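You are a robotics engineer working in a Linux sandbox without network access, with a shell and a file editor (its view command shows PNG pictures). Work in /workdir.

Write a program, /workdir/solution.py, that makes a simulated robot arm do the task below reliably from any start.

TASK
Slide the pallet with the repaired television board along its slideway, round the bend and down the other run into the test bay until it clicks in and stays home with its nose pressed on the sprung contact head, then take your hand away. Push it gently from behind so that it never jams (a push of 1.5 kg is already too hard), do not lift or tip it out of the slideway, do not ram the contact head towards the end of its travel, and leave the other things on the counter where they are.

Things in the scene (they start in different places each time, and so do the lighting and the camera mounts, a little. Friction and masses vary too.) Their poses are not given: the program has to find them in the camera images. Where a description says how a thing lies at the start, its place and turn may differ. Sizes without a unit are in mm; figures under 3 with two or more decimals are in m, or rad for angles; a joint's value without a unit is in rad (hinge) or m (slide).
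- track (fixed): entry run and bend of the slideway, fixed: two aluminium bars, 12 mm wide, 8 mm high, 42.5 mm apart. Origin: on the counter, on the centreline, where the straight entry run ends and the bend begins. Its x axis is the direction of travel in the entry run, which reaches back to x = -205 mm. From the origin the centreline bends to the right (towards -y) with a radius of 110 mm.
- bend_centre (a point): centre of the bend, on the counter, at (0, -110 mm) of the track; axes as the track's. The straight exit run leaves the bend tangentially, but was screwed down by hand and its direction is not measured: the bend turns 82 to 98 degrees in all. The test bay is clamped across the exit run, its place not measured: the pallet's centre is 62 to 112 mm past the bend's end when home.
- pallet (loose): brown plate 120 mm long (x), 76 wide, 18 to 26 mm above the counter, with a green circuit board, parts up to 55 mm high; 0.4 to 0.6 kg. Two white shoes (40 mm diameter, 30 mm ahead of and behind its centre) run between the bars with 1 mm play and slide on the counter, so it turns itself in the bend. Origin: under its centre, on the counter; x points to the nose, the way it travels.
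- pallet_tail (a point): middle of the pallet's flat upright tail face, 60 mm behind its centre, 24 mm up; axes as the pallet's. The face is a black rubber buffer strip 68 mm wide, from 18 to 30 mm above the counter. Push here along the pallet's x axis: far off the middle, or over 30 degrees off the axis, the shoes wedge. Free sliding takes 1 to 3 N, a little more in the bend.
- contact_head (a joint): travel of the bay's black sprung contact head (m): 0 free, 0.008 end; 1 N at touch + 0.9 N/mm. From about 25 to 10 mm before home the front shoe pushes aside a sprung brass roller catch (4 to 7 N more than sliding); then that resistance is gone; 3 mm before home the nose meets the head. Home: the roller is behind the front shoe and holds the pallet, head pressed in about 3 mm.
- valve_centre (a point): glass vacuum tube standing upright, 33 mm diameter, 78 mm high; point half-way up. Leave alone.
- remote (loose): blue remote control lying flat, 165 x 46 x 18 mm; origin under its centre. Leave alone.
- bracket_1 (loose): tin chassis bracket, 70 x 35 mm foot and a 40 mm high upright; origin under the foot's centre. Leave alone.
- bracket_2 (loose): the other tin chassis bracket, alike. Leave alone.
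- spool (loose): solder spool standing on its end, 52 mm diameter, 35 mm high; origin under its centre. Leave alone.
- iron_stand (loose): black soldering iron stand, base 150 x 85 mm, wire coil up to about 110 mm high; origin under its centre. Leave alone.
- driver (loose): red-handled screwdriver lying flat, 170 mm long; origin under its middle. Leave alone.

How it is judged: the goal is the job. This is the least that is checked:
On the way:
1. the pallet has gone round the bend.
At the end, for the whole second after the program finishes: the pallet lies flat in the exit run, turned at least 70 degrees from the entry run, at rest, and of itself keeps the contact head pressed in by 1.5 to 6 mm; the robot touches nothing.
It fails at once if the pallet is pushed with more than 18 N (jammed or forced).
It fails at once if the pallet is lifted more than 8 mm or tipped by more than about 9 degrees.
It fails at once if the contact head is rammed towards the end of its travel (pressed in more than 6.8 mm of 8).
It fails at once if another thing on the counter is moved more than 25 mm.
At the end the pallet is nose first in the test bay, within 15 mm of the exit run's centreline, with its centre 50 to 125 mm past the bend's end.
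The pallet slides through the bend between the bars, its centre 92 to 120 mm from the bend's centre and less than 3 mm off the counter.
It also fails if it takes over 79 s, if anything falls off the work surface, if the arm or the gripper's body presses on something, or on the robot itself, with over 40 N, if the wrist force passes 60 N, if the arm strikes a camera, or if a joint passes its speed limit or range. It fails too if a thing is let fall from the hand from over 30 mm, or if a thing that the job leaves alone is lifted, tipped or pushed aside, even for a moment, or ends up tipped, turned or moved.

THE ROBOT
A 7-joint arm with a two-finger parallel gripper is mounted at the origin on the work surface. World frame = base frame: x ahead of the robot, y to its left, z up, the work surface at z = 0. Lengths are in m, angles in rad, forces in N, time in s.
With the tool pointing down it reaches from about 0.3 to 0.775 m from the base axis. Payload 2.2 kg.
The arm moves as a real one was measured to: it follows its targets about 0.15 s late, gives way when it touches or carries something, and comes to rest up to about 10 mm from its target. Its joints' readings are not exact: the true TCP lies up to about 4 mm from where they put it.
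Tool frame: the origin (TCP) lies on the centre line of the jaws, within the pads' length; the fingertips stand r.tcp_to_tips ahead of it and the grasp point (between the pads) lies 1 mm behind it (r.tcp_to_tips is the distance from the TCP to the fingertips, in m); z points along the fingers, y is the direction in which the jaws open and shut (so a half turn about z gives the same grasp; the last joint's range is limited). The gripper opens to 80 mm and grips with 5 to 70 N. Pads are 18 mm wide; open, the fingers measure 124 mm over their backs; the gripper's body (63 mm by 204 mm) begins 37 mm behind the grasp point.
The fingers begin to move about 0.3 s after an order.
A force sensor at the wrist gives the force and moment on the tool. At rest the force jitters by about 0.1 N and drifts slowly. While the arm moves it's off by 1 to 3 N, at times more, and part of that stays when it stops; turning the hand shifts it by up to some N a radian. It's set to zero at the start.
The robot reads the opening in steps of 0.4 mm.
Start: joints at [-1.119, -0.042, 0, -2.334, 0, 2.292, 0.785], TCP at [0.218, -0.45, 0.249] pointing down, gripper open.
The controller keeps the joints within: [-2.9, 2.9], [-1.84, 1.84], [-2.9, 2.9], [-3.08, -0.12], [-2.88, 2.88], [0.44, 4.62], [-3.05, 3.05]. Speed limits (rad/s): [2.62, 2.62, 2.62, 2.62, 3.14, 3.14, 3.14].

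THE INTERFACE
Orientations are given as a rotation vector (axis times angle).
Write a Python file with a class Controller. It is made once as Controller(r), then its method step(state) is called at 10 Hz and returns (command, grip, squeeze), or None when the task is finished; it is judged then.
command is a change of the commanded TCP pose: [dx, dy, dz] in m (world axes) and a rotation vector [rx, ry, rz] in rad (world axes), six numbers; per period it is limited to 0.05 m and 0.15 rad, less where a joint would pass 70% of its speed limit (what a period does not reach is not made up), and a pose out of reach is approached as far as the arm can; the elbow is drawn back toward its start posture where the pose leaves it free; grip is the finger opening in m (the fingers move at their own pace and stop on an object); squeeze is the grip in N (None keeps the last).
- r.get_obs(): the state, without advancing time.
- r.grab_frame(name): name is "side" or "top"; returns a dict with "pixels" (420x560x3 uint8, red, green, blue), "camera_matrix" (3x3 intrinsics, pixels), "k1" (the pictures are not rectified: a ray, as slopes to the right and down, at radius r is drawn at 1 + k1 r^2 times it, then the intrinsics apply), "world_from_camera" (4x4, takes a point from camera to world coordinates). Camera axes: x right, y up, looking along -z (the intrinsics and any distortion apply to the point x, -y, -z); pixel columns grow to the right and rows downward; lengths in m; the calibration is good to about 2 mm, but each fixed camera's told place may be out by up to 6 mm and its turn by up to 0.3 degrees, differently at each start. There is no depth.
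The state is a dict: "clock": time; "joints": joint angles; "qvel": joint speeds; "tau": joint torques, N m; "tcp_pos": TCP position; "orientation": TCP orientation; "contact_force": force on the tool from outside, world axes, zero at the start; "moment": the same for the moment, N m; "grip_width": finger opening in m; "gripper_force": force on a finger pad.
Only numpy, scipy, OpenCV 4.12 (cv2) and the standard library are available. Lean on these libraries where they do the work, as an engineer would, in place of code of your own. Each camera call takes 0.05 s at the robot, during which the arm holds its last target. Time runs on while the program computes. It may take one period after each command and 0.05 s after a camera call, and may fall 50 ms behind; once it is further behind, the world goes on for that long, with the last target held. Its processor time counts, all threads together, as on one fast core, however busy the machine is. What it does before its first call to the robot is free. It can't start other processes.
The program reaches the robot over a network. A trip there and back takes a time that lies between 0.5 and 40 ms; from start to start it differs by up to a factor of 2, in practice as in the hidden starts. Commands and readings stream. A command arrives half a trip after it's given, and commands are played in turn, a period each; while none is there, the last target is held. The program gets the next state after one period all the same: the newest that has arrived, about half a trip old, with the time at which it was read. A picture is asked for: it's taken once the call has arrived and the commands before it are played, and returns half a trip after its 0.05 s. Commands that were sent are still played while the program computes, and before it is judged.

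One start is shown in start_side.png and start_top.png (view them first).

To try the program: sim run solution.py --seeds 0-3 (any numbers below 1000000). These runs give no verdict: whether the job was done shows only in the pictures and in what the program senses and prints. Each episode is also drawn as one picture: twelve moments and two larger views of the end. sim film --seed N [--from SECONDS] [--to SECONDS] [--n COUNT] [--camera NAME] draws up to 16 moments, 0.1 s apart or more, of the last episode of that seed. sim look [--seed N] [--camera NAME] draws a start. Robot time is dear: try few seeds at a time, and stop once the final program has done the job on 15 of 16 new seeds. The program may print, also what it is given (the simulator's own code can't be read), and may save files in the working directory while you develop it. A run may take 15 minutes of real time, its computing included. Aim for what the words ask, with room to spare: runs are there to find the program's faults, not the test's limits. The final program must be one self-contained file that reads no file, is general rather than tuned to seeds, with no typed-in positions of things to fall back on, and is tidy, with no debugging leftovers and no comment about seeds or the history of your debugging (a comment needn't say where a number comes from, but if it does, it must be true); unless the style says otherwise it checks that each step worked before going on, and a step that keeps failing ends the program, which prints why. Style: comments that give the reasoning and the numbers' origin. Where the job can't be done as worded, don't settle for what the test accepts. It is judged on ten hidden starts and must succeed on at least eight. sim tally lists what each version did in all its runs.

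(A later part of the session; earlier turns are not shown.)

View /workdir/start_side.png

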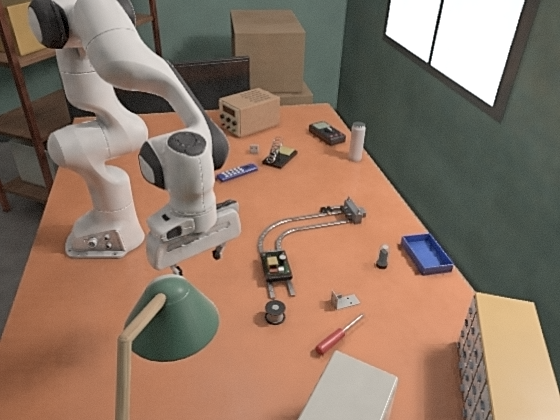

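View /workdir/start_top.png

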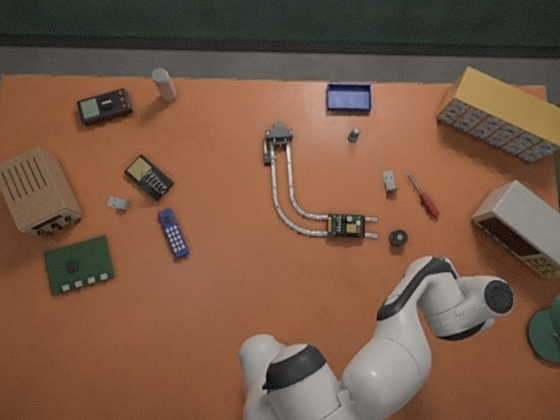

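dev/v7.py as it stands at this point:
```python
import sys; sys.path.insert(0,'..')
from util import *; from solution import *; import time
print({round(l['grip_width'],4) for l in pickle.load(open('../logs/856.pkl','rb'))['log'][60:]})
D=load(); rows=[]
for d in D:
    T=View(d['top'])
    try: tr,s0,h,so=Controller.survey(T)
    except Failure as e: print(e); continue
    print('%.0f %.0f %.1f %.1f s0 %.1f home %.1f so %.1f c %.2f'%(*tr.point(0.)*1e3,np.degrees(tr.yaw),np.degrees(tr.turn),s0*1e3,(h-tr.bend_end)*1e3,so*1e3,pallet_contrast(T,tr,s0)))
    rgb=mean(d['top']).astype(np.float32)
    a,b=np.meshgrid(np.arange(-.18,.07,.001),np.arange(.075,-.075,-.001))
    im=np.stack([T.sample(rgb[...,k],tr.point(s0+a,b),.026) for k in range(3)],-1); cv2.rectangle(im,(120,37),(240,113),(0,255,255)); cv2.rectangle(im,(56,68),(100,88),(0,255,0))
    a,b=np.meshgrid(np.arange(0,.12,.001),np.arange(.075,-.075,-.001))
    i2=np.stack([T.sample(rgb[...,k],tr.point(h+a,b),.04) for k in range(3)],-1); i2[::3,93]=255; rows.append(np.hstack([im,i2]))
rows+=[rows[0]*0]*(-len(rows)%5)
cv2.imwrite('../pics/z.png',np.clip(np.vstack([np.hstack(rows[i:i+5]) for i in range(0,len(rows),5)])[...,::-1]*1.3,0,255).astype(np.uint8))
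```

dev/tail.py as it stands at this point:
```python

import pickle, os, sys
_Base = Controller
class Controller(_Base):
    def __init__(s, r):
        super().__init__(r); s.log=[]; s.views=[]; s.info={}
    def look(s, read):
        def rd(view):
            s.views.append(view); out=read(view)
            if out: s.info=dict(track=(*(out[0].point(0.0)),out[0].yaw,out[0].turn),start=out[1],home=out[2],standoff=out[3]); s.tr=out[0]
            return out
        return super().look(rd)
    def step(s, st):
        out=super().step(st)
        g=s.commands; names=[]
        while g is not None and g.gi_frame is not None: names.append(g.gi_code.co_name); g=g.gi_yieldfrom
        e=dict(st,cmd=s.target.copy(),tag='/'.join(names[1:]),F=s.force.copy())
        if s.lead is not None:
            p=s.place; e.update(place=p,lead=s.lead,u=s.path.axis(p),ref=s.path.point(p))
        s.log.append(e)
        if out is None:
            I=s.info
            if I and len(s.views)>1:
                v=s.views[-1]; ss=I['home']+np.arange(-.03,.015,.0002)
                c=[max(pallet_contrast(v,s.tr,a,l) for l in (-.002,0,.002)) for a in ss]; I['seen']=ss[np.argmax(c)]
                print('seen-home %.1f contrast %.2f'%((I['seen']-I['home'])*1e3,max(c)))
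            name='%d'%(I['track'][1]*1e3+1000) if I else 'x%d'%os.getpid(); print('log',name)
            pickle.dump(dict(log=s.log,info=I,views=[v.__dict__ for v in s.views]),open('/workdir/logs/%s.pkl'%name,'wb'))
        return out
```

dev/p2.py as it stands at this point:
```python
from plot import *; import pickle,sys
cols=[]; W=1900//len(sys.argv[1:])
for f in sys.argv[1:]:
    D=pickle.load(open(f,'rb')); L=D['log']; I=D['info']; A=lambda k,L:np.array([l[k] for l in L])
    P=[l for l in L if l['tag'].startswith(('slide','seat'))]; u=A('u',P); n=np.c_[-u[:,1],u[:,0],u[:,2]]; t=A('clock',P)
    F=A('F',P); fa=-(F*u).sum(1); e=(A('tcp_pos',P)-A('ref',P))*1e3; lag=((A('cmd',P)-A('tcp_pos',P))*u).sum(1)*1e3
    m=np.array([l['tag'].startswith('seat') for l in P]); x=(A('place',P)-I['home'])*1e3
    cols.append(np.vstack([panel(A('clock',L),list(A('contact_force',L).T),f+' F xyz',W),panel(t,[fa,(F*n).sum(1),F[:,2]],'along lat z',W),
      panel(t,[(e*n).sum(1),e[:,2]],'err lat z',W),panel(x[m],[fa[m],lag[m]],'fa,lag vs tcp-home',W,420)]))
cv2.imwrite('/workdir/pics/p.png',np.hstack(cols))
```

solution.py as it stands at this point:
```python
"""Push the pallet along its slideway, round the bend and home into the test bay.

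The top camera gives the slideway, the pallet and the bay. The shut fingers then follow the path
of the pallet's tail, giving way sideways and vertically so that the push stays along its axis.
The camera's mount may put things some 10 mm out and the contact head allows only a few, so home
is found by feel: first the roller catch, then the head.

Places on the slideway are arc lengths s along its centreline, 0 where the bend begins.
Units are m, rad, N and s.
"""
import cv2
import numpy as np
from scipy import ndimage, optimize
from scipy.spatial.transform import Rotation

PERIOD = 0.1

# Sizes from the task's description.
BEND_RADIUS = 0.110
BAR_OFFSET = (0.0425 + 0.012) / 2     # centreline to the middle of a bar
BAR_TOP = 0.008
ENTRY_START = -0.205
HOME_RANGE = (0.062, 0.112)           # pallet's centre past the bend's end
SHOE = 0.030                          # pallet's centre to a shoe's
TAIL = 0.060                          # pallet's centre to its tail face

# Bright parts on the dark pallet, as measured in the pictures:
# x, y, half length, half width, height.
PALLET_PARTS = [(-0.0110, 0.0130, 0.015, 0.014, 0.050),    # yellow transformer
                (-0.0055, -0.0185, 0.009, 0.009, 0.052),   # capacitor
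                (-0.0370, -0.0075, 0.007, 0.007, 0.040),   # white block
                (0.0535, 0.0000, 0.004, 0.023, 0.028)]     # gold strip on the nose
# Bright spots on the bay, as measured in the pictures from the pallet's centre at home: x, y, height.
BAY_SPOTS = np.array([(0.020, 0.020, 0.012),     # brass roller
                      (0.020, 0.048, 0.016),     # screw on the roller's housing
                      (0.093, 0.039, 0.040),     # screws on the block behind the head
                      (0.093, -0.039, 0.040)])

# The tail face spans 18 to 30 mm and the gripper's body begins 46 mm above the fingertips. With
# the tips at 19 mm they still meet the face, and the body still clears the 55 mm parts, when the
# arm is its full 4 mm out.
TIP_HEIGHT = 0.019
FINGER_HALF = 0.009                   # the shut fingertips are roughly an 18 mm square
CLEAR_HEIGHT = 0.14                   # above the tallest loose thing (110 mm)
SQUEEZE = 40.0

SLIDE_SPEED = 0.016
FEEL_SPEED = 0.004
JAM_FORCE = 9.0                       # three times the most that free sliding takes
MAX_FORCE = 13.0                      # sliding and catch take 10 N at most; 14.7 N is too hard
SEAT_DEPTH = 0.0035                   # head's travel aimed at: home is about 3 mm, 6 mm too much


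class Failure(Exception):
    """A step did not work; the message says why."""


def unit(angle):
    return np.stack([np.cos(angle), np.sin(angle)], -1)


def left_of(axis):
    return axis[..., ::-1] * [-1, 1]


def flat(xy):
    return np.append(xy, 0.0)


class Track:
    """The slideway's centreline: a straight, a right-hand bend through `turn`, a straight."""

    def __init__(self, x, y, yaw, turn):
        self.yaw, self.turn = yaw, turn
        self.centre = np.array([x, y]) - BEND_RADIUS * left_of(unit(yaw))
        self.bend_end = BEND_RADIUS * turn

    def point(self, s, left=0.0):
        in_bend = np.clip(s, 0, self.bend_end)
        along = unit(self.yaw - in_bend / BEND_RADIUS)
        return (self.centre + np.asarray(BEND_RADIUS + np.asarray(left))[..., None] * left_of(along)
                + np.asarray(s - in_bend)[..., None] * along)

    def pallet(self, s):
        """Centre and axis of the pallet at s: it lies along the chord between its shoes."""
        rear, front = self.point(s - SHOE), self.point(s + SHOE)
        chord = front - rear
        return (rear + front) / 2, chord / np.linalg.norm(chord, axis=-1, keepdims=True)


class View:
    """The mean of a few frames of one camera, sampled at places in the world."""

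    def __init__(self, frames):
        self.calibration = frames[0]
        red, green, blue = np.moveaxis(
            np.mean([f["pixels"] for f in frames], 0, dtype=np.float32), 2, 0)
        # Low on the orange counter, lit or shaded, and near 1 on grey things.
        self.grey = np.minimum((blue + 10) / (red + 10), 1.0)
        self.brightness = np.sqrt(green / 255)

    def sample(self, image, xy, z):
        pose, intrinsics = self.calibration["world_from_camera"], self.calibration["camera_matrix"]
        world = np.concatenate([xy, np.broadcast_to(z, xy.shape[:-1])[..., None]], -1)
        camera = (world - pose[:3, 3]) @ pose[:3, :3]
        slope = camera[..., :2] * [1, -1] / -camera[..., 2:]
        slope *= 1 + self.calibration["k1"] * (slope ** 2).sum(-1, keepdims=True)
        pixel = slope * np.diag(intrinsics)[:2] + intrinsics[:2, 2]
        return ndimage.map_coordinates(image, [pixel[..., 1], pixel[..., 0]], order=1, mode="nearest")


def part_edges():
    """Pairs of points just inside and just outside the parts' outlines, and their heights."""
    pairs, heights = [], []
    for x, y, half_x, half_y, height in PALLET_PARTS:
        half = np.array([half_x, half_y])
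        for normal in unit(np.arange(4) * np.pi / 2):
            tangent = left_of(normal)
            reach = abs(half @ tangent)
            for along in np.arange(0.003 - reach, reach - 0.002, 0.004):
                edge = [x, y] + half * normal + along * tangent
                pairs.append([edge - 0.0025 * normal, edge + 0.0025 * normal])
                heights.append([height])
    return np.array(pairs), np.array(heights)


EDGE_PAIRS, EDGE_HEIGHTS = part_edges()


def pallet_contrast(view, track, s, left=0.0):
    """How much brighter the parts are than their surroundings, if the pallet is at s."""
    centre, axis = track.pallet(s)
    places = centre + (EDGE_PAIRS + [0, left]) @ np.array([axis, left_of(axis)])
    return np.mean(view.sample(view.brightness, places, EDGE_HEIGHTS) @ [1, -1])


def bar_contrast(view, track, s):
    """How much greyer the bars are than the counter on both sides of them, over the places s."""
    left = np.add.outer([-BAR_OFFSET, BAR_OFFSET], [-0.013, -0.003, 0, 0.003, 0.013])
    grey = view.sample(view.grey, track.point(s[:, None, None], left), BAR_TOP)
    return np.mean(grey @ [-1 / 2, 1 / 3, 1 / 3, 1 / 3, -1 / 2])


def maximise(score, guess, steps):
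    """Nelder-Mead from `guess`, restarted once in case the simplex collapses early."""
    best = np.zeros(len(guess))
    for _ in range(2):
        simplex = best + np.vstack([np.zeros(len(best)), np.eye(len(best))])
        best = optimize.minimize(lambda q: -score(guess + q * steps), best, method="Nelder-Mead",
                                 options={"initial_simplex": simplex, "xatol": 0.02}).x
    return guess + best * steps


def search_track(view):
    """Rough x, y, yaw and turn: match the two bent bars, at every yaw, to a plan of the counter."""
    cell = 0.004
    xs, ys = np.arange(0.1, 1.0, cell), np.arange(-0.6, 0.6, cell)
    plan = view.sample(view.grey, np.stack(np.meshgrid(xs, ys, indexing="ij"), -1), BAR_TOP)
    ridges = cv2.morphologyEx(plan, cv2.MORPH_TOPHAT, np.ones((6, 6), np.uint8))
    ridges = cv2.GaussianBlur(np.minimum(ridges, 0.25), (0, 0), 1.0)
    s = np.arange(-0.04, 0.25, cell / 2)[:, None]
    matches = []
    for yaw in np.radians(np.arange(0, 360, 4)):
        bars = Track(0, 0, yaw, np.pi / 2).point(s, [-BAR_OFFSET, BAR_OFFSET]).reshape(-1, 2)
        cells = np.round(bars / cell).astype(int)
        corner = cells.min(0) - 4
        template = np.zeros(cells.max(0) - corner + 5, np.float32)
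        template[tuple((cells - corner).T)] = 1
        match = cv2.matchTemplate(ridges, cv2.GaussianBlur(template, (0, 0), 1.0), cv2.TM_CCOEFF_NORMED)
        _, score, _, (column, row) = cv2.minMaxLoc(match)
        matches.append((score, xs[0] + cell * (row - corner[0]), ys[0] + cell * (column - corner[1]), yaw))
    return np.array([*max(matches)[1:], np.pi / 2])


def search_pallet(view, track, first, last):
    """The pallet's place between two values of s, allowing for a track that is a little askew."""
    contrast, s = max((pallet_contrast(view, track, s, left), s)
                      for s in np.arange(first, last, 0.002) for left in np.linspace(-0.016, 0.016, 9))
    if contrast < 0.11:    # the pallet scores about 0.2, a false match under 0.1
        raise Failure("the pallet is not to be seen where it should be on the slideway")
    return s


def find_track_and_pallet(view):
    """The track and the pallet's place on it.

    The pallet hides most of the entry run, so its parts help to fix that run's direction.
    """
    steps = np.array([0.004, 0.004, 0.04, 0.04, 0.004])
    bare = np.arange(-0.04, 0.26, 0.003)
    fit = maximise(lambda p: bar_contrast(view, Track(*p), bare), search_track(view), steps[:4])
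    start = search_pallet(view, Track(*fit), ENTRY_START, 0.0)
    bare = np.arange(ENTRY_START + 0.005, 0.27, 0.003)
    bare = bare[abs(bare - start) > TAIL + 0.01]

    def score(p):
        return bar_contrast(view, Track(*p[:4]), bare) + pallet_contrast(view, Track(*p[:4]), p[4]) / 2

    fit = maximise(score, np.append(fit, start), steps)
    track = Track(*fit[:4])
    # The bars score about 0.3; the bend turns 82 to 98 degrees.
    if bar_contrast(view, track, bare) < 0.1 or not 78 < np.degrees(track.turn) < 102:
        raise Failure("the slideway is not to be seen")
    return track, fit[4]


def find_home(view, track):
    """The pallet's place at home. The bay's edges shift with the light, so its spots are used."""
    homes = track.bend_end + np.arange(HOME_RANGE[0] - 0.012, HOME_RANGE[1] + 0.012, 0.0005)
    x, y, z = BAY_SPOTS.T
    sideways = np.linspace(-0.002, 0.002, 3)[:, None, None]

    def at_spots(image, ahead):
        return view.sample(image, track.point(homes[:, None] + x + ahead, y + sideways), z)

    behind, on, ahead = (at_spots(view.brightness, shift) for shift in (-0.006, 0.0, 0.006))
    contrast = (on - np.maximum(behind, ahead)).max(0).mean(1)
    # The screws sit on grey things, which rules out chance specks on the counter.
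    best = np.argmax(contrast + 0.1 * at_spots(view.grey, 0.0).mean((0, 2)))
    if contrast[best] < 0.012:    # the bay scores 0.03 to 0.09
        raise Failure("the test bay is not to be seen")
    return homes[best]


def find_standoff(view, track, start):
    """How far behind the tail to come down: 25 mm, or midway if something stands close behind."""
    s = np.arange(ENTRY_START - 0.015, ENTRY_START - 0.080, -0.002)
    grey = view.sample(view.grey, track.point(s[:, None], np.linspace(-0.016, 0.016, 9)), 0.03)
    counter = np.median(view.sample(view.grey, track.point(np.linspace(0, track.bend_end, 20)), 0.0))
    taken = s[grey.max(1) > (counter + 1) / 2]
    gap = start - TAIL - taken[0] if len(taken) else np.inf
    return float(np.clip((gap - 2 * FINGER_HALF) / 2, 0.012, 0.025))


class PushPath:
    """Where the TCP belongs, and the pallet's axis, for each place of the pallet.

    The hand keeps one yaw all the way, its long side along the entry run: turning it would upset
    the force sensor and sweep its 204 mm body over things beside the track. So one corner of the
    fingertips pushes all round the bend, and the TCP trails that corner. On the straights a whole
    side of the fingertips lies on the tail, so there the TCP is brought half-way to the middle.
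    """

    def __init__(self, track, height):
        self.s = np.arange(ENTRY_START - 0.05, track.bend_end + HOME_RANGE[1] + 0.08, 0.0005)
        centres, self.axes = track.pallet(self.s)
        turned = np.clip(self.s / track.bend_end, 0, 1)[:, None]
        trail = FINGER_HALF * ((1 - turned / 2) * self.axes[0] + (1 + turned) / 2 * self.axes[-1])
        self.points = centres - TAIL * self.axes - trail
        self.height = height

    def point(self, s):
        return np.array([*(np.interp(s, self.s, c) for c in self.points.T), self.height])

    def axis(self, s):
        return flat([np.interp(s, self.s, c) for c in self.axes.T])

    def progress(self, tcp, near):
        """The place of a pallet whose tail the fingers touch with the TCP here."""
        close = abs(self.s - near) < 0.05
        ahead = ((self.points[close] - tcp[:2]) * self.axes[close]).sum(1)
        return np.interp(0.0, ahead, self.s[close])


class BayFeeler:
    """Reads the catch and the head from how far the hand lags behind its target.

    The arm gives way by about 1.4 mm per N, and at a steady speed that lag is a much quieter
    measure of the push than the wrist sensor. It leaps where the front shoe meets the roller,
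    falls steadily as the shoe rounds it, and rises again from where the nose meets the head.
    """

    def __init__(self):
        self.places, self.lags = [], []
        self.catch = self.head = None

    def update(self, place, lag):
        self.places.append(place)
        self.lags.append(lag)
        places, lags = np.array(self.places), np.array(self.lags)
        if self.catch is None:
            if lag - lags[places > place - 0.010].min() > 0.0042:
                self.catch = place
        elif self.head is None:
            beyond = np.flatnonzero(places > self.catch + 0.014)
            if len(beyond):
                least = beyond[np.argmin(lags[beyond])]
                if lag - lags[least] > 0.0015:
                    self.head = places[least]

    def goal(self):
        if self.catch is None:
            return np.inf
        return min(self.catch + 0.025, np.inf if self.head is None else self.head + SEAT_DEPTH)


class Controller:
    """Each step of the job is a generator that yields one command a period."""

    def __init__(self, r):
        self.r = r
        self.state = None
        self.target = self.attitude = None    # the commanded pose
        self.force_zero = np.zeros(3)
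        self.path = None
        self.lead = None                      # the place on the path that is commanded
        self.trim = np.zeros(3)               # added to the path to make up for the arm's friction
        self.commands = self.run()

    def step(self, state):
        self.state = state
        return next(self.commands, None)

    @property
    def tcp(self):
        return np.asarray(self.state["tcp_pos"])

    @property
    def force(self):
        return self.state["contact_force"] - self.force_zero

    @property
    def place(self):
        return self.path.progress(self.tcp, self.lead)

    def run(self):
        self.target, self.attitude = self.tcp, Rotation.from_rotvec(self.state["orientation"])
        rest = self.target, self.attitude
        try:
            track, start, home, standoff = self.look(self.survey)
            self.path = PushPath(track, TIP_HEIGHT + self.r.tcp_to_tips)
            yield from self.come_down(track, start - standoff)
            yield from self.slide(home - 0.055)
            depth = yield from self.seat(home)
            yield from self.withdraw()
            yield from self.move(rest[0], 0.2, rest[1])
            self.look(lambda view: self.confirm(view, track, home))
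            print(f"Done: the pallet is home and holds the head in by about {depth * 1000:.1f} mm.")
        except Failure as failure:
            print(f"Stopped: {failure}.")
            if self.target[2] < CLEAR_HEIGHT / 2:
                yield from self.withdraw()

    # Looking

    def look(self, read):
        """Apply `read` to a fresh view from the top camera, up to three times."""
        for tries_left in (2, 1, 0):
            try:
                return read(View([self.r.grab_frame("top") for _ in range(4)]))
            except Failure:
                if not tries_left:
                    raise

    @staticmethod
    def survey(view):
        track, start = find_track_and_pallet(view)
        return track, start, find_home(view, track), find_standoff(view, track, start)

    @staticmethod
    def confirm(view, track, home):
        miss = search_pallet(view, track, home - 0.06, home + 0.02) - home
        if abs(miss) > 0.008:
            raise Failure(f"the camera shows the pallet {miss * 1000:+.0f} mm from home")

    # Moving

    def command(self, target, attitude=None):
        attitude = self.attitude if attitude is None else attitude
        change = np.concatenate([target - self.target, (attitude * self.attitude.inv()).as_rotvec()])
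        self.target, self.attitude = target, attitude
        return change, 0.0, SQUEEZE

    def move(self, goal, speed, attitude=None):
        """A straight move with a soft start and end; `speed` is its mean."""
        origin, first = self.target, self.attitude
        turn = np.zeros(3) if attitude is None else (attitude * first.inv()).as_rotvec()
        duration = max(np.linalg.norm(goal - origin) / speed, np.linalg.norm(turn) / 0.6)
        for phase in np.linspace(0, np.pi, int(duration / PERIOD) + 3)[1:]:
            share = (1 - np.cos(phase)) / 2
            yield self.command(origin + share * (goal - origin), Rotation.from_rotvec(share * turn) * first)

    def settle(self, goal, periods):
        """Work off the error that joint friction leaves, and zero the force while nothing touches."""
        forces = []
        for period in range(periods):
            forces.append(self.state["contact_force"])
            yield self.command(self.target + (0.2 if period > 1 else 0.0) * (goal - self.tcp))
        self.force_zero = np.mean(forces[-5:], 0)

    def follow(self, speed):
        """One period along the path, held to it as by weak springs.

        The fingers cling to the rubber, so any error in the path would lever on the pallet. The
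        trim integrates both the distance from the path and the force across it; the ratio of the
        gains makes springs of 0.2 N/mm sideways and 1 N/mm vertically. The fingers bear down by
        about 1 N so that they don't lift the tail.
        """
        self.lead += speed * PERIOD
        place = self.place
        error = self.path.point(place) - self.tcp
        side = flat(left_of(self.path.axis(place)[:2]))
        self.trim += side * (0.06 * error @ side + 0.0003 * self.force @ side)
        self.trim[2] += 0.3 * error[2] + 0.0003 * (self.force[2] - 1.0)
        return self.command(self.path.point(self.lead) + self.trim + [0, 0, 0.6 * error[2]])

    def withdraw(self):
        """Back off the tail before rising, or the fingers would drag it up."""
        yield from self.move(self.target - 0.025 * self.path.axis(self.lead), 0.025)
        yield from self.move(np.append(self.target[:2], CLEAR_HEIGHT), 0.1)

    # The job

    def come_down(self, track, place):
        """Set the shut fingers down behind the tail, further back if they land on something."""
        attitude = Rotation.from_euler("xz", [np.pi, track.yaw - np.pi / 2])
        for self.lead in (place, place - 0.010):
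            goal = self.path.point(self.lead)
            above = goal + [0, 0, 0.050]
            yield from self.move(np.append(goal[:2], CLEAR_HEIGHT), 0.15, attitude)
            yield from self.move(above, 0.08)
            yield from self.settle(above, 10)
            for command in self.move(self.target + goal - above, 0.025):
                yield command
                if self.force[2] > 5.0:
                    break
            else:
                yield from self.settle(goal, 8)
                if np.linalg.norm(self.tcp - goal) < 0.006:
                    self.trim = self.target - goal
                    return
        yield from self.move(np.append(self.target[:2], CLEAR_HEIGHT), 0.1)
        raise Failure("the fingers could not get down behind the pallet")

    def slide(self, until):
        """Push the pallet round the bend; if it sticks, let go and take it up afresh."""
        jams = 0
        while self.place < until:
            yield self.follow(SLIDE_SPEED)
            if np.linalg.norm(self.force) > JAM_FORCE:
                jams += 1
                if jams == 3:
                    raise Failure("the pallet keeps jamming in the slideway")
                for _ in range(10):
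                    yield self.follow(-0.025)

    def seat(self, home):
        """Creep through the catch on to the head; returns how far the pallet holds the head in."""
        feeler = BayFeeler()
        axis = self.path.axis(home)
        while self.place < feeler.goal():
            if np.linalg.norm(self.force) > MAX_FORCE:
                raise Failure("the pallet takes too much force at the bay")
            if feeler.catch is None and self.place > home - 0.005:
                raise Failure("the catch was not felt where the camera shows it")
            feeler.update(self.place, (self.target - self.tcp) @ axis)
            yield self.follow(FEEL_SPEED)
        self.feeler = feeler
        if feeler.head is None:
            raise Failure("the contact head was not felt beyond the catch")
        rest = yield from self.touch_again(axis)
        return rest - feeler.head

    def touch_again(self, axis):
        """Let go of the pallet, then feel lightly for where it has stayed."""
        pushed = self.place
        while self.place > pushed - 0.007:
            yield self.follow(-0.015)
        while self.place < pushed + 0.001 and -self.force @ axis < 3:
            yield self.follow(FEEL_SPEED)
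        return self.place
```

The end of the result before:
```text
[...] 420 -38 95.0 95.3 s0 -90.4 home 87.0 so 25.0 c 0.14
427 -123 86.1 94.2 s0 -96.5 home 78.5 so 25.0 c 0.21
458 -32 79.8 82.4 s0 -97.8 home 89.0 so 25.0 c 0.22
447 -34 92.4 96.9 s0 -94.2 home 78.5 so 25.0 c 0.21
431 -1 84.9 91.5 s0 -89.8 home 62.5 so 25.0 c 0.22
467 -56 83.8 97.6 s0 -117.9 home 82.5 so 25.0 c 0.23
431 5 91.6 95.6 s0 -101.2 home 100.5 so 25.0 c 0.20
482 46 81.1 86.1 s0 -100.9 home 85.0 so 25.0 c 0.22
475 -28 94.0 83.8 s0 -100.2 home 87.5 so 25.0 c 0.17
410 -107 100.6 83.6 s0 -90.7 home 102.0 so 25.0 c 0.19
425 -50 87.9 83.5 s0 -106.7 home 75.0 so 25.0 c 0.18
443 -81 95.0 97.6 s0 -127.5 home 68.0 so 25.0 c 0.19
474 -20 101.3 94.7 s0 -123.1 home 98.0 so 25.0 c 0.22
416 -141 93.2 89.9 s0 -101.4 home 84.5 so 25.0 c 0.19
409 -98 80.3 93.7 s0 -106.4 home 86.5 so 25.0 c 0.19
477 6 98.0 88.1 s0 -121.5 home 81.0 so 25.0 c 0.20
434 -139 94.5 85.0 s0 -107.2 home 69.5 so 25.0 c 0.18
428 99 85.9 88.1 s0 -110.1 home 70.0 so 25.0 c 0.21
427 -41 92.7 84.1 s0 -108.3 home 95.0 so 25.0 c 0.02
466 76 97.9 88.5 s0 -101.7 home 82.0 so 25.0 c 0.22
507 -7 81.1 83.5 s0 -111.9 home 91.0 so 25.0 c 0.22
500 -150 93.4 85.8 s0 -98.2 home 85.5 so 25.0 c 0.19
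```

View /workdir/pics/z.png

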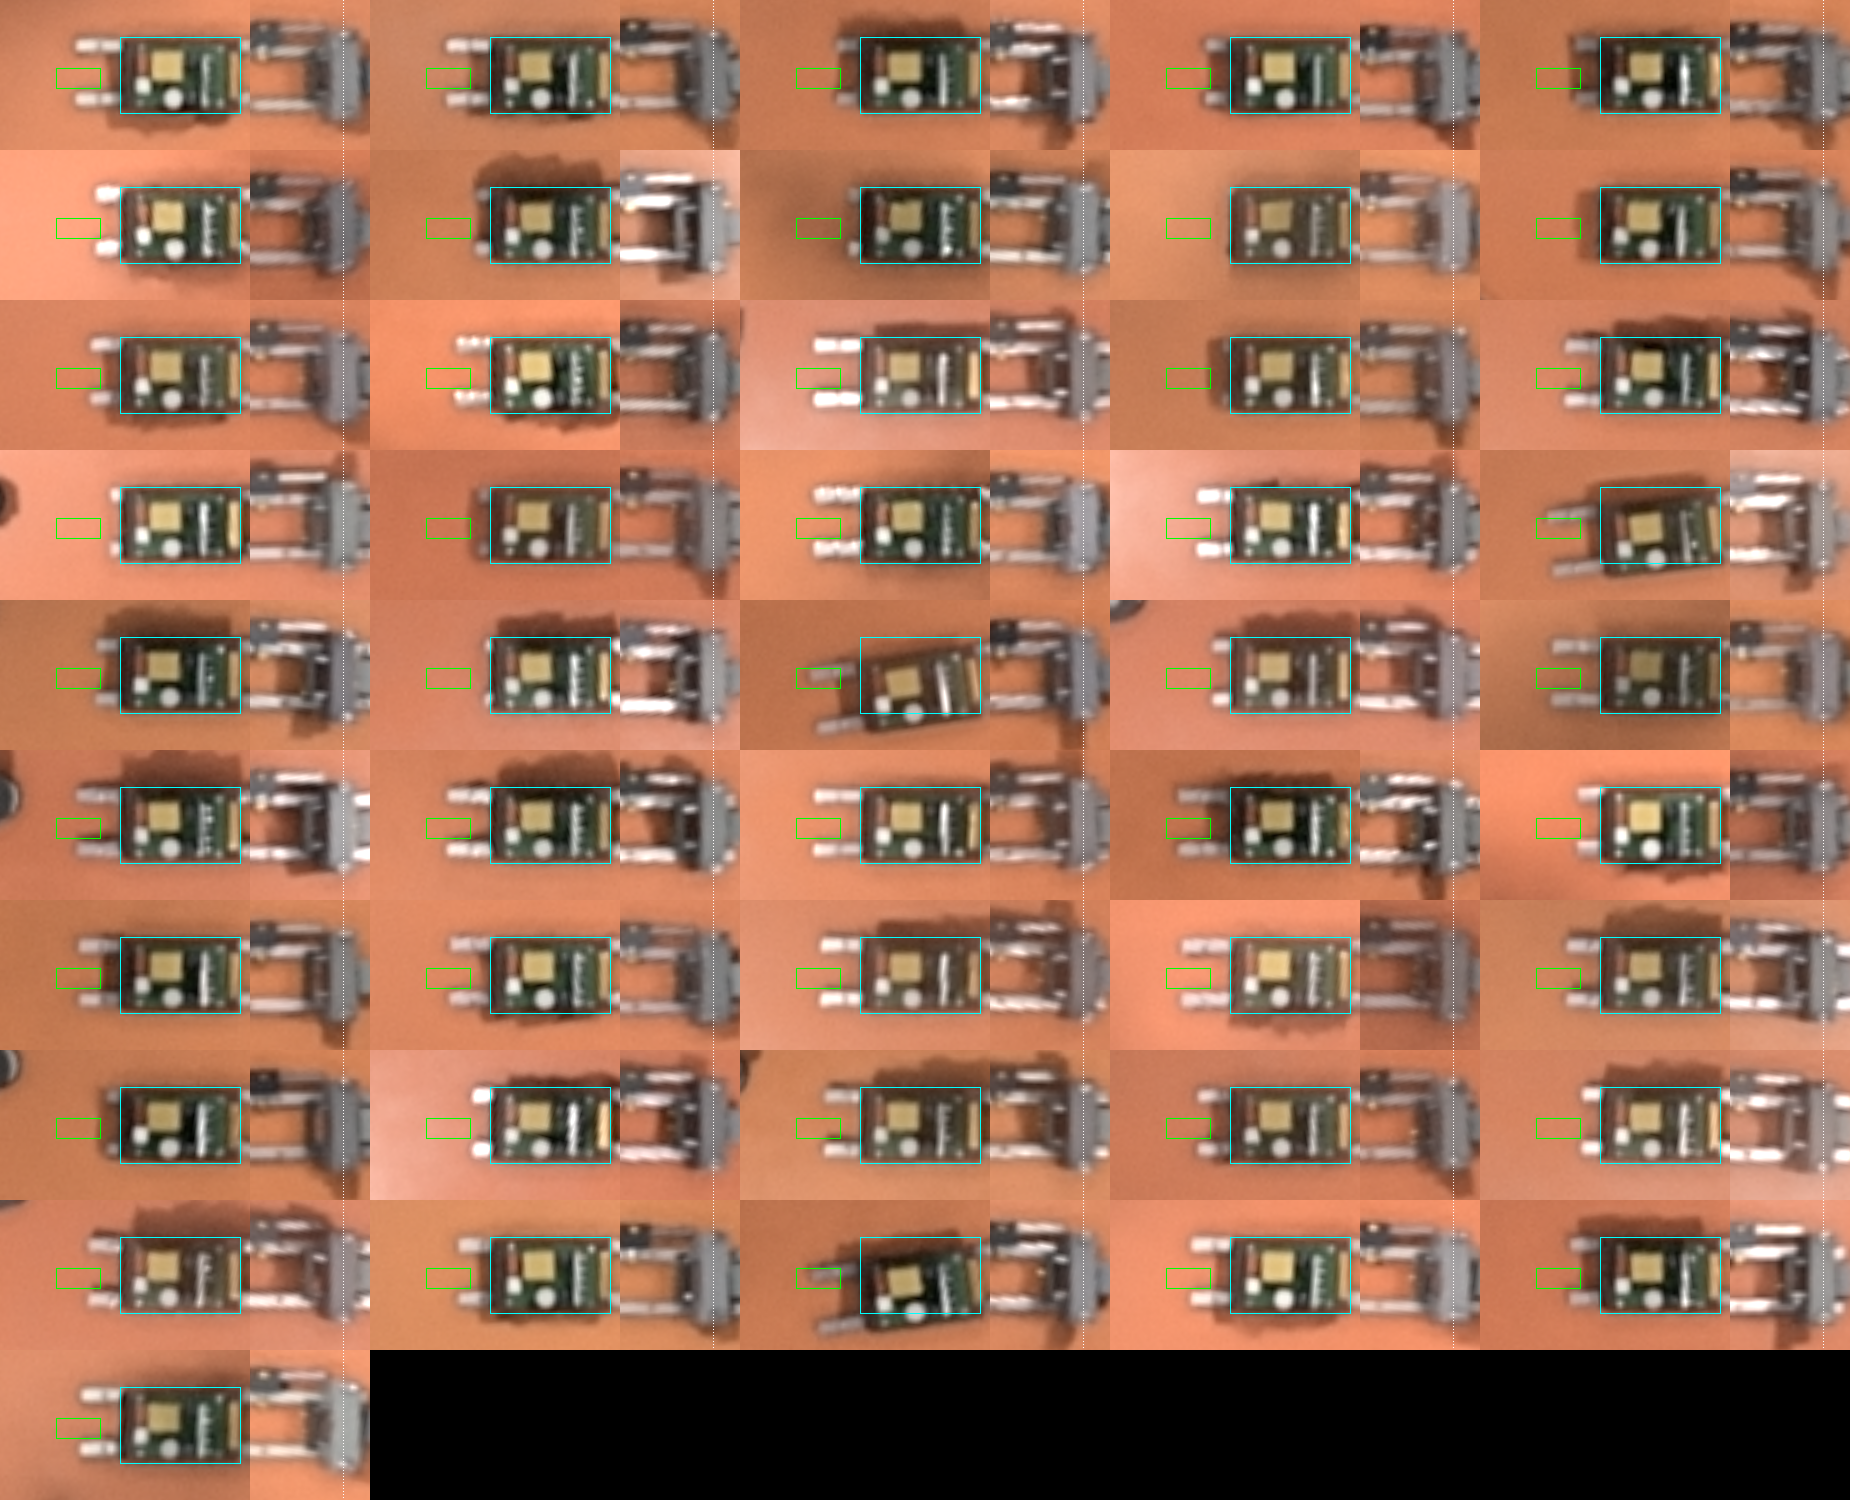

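```bash
cd /workdir; python3 - <<'E'
s=open('solution.py').read()
def between(a,b,new):
    global s
    i=s.index(a); j=s.index(b,i) if b else len(s); s=s[:i]+new+s[j:]
def rep(a,b):
    global s
    assert s.count(a)==1,a; s=s.replace(a,b)
between('class Track:','    def point(self, s, left','''class Track:
    """The slideway's centreline: a straight, a right-hand bend about (x, y), a straight."""

    def __init__(self, x, y, entry_yaw, exit_yaw):
        self.centre = np.array([x, y])
        self.entry_yaw, self.exit_yaw = entry_yaw, exit_yaw
        self.turn = entry_yaw - exit_yaw
        self.bend_end = BEND_RADIUS * self.turn

''')
rep("unit(self.yaw - in_bend","unit(self.entry_yaw - in_bend")
rep("""        return (self.centre + np.asarray(BEND_RADIUS + np.asarray(left))[..., None] * left_of(along)
                + np.asarray(s - in_bend)[..., None] * along)""","""        return (self.centre + np.add(BEND_RADIUS, left)[..., None] * left_of(along)
                + np.subtract(s, in_bend)[..., None] * along)""")
between('def pallet_contrast','def bar_contrast','''def pallet_contrast(view, track, s):
    """How much brighter the parts are than their surroundings, if the pallet is at s."""
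    centre, axis = track.pallet(s)
    places = centre + EDGE_PAIRS @ np.array([axis, left_of(axis)])
    return np.mean(view.sample(view.brightness, places, EDGE_HEIGHTS) @ [1, -1])


''')
rep("Rough x, y, yaw and turn: match","Rough arguments for Track: match")
rep("s = np.arange(-0.04, 0.25, cell / 2)","s = np.arange(-0.02, 0.25, cell / 2)")
rep("Track(0, 0, yaw, np.pi / 2)","Track(0, 0, yaw, yaw - np.pi / 2)")
rep("    return np.array([*max(matches)[1:], np.pi / 2])","    _, x, y, yaw = max(matches)\n    return np.array([x, y, yaw, yaw - np.pi / 2])")
between('def search_pallet','def find_home','''def find_track_and_pallet(view):
    """The track and the pallet's place on it.

    The bars give the bend and the exit run. The pallet hides most of the entry run, so that
    run's direction is searched for together with the pallet, and then all is refined at once.
    """
    steps = np.array([0.004, 0.004, 0.04, 0.04, 0.004])
    bare = np.arange(0.0, 0.26, 0.003)
    x, y, _, exit_yaw = maximise(lambda p: bar_contrast(view, Track(*p), bare), search_track(view), steps[:4])
    _, entry_yaw, start = max((pallet_contrast(view, Track(x, y, yaw, exit_yaw), s), yaw, s)
                              for yaw in exit_yaw + np.radians(np.arange(78, 103, 1.5))
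                              for s in np.arange(ENTRY_START + SHOE, -SHOE, 0.003))
    bare = np.arange(ENTRY_START + 0.005, 0.27, 0.003)
    bare = bare[abs(bare - start) > TAIL + 0.01]

    def score(p):
        return bar_contrast(view, Track(*p[:4]), bare) + pallet_contrast(view, Track(*p[:4]), p[4]) / 2

    *fit, start = maximise(score, np.array([x, y, entry_yaw, exit_yaw, start]), steps)
    track = Track(*fit)
    # The bars score about 0.3; the bend turns 82 to 98 degrees.
    if bar_contrast(view, track, bare) < 0.1 or not 78 < np.degrees(track.turn) < 102:
        raise Failure("the slideway is not to be seen")
    if pallet_contrast(view, track, start) < PALLET_SEEN:
        raise Failure("the pallet is not to be seen on the entry run")
    return track, start


''')
rep("# Bright spots on the bay","PALLET_SEEN = 0.09                    # the parts' contrast is 0.14 to 0.23 where the pallet is\n# Bright spots on the bay")
between("        miss = search_pallet","    # Moving",'''        contrast, miss = max((pallet_contrast(view, track, home + miss), miss)
                             for miss in np.arange(-0.06, 0.02, 0.001))
        if contrast < PALLET_SEEN:
            raise Failure("the pallet is not to be seen at the bay")
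        if abs(miss) > 0.007:
            raise Failure(f"the camera shows the pallet {miss * 1000:+.0f} mm from home")

''')
rep("FINGER_HALF = 0.009                   # the shut fingertips are roughly an 18 mm square\n",
"FINGERS = np.array([0.009, 0.021])    # shut, half their size along the tool's x and y\n")
rep("come down: 25 mm","come down: 20 mm")
rep("np.clip((gap - 2 * FINGER_HALF) / 2, 0.012, 0.025)","np.clip(gap / 2 - FINGERS[1], 0.010, 0.020)")
between('class PushPath','    def point(self, s):','''class PushPath:
    """Where the TCP belongs, and the pallet's axis, for each place of the pallet.

    The hand keeps one yaw all the way, its long side roughly along the entry run: turning it would
    upset the force sensor and sweep its 204 mm body over things beside the track. One upright edge
    of the fingers pushes, 3 mm to the right of the tail's middle, and the tail rolls round it in
    the bend. The hand is turned 7 degrees past the exit run so that this edge still leads there
    when the pallet yaws within its play (about 2.5 degrees).
    """

    def __init__(self, track, height):
        yaw = track.exit_yaw - np.radians(7)
        self.attitude = Rotation.from_euler("xz", [np.pi, yaw])
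        self.s = np.arange(ENTRY_START - 0.05, track.bend_end + HOME_RANGE[1] + 0.08, 0.0005)
        centres, self.axes = track.pallet(self.s)
        edge = FINGERS @ [unit(yaw), left_of(unit(yaw))]
        self.points = centres - TAIL * self.axes - 0.003 * left_of(self.axes) - edge
        self.height = height

''')
between('    def __init__(self):\n        self.places','class Controller','''    def __init__(self):
        self.places, self.lags = [], []
        self.catch = self.head = None
        self.rise = 0.0

    def update(self, place, lag):
        self.places.append(place)
        self.lags.append(lag)
        places, lags = np.array(self.places), np.array(self.lags)
        if self.catch is None:
            if lag - lags[places > place - 0.008].min() > 0.003:
                self.catch = place
        elif place > self.catch + 0.012:
            beyond = np.flatnonzero(places > self.catch + 0.012)
            knee = beyond[np.argmin((lags - 0.3 * places)[beyond])]
            self.head, self.rise = places[knee], lag - lags[knee]

    def seated(self):
        if self.head is None:
            return False
        place = self.places[-1]
        return place > self.head + SEAT_DEPTH or self.rise > 0.0045 or place > self.catch + 0.028


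''')
rep("        self.commands = self.run()","        self.drift = 0.0                      # how far the tail has carried the fingers to the left\n        self.commands = self.run()")
rep("come_down(track, start - standoff)","come_down(start - standoff)")
rep("self.slide(home - 0.055)","self.take_up(start)\n            yield from self.slide(home - 0.050)")
rep("def come_down(self, track, place)","def come_down(self, place)")
rep('''        attitude = Rotation.from_euler("xz", [np.pi, track.yaw - np.pi / 2])\n''','')
rep("0.15, attitude)","0.15, self.path.attitude)")
rep("        self.trim += side * (0.06 * error @ side + 0.0003 * self.force @ side)",
"""        if -self.force @ axis > 1.0:
            self.drift = np.clip(self.drift + 0.0002 * self.force @ side, -0.014, 0.014)
        self.trim += side * (0.08 * (error @ side + self.drift) + 0.0003 * self.force @ side)""")
rep("        side = flat(left_of(self.path.axis(place)[:2]))","        axis = self.path.axis(place)\n        side = flat(left_of(axis[:2]))")
rep("    def slide(self, until):",'''    def take_up(self, start):
        """Close in on the tail slowly, and check that the pallet is being pushed."""
        pushes = []
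        while self.place < start + 0.030:
            if np.linalg.norm(self.force) > JAM_FORCE:
                raise Failure("the pallet will not start to slide")
            pushes.append(-self.force @ self.path.axis(start))
            yield self.follow(SLIDE_SPEED if self.place > start else SLIDE_SPEED / 2)
        if np.mean(pushes[-10:]) < 0.3:    # sliding takes at least 1 N
            raise Failure("the fingers did not meet the pallet's tail")

    def slide(self, until):''')
rep("while self.place < feeler.goal():","while not feeler.seated():")
rep("FEEL_SPEED = 0.004","FEEL_SPEED = 0.005")
rep("pushed - 0.007","pushed - 0.004")
open('solution.py','w').write(s)
E
sed -i 's/out\[0\].yaw/out[0].entry_yaw/; s/c=\[max(pallet_contrast(v,s.tr,a,l) for l in (-.002,0,.002)) for/c=[pallet_contrast(v,s.tr,a) for/' dev/tail.py
sed -i 's/tr.yaw/tr.entry_yaw/; /grip_width/d' dev/v7.py; sed -i "s/('slide','seat')/('take','slide','seat')/" dev/p2.py; cd dev; time python3 v7.py | awk '{printf "%s/%s/%s ", $4,$8,$NF} END{print ""}'
```

View /workdir/pics/z.png

```text
95.7/98.5/0.21 86.7/87.5/0.21 95.1/99.0/0.20 97.5/64.0/0.22 97.6/74.0/0.21 95.4/103.5/0.22 84.6/102.5/0.20 91.5/66.5/0.19 92.6/95.0/0.16 86.5/92.5/0.18 84.6/83.0/0.20 96.1/107.0/0.23 89.2/78.0/0.18 98.5/105.5/0.18 96.8/105.0/0.21 86.1/86.0/0.23 84.5/63.5/0.22 85.2/76.5/0.18 88.3/85.0/0.21 91.0/86.0/0.21 81.8/96.5/0.11 95.9/111.5/0.19 84.3/65.5/0.22 94.3/98.0/0.21 97.3/95.0/0.17 85.6/67.0/0.19 95.2/87.5/0.14 94.2/78.5/0.21 82.4/89.0/0.22 96.8/79.0/0.21 91.3/63.5/0.22 97.5/83.0/0.23 95.5/101.0/0.20 86.1/85.0/0.22 83.8/88.0/0.17 83.6/102.5/0.19 83.5/75.0/0.18 97.6/68.5/0.19 94.7/98.0/0.22 89.9/84.5/0.19 93.7/86.5/0.20 88.1/81.0/0.20 85.0/69.0/0.18 88.1/70.0/0.21 92.3/95.0/0.20 88.5/82.0/0.22 83.5/91.0/0.22 85.8/85.5/0.19 

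real	0m25.404s
user	0m24.062s
sys	0m1.926s
```

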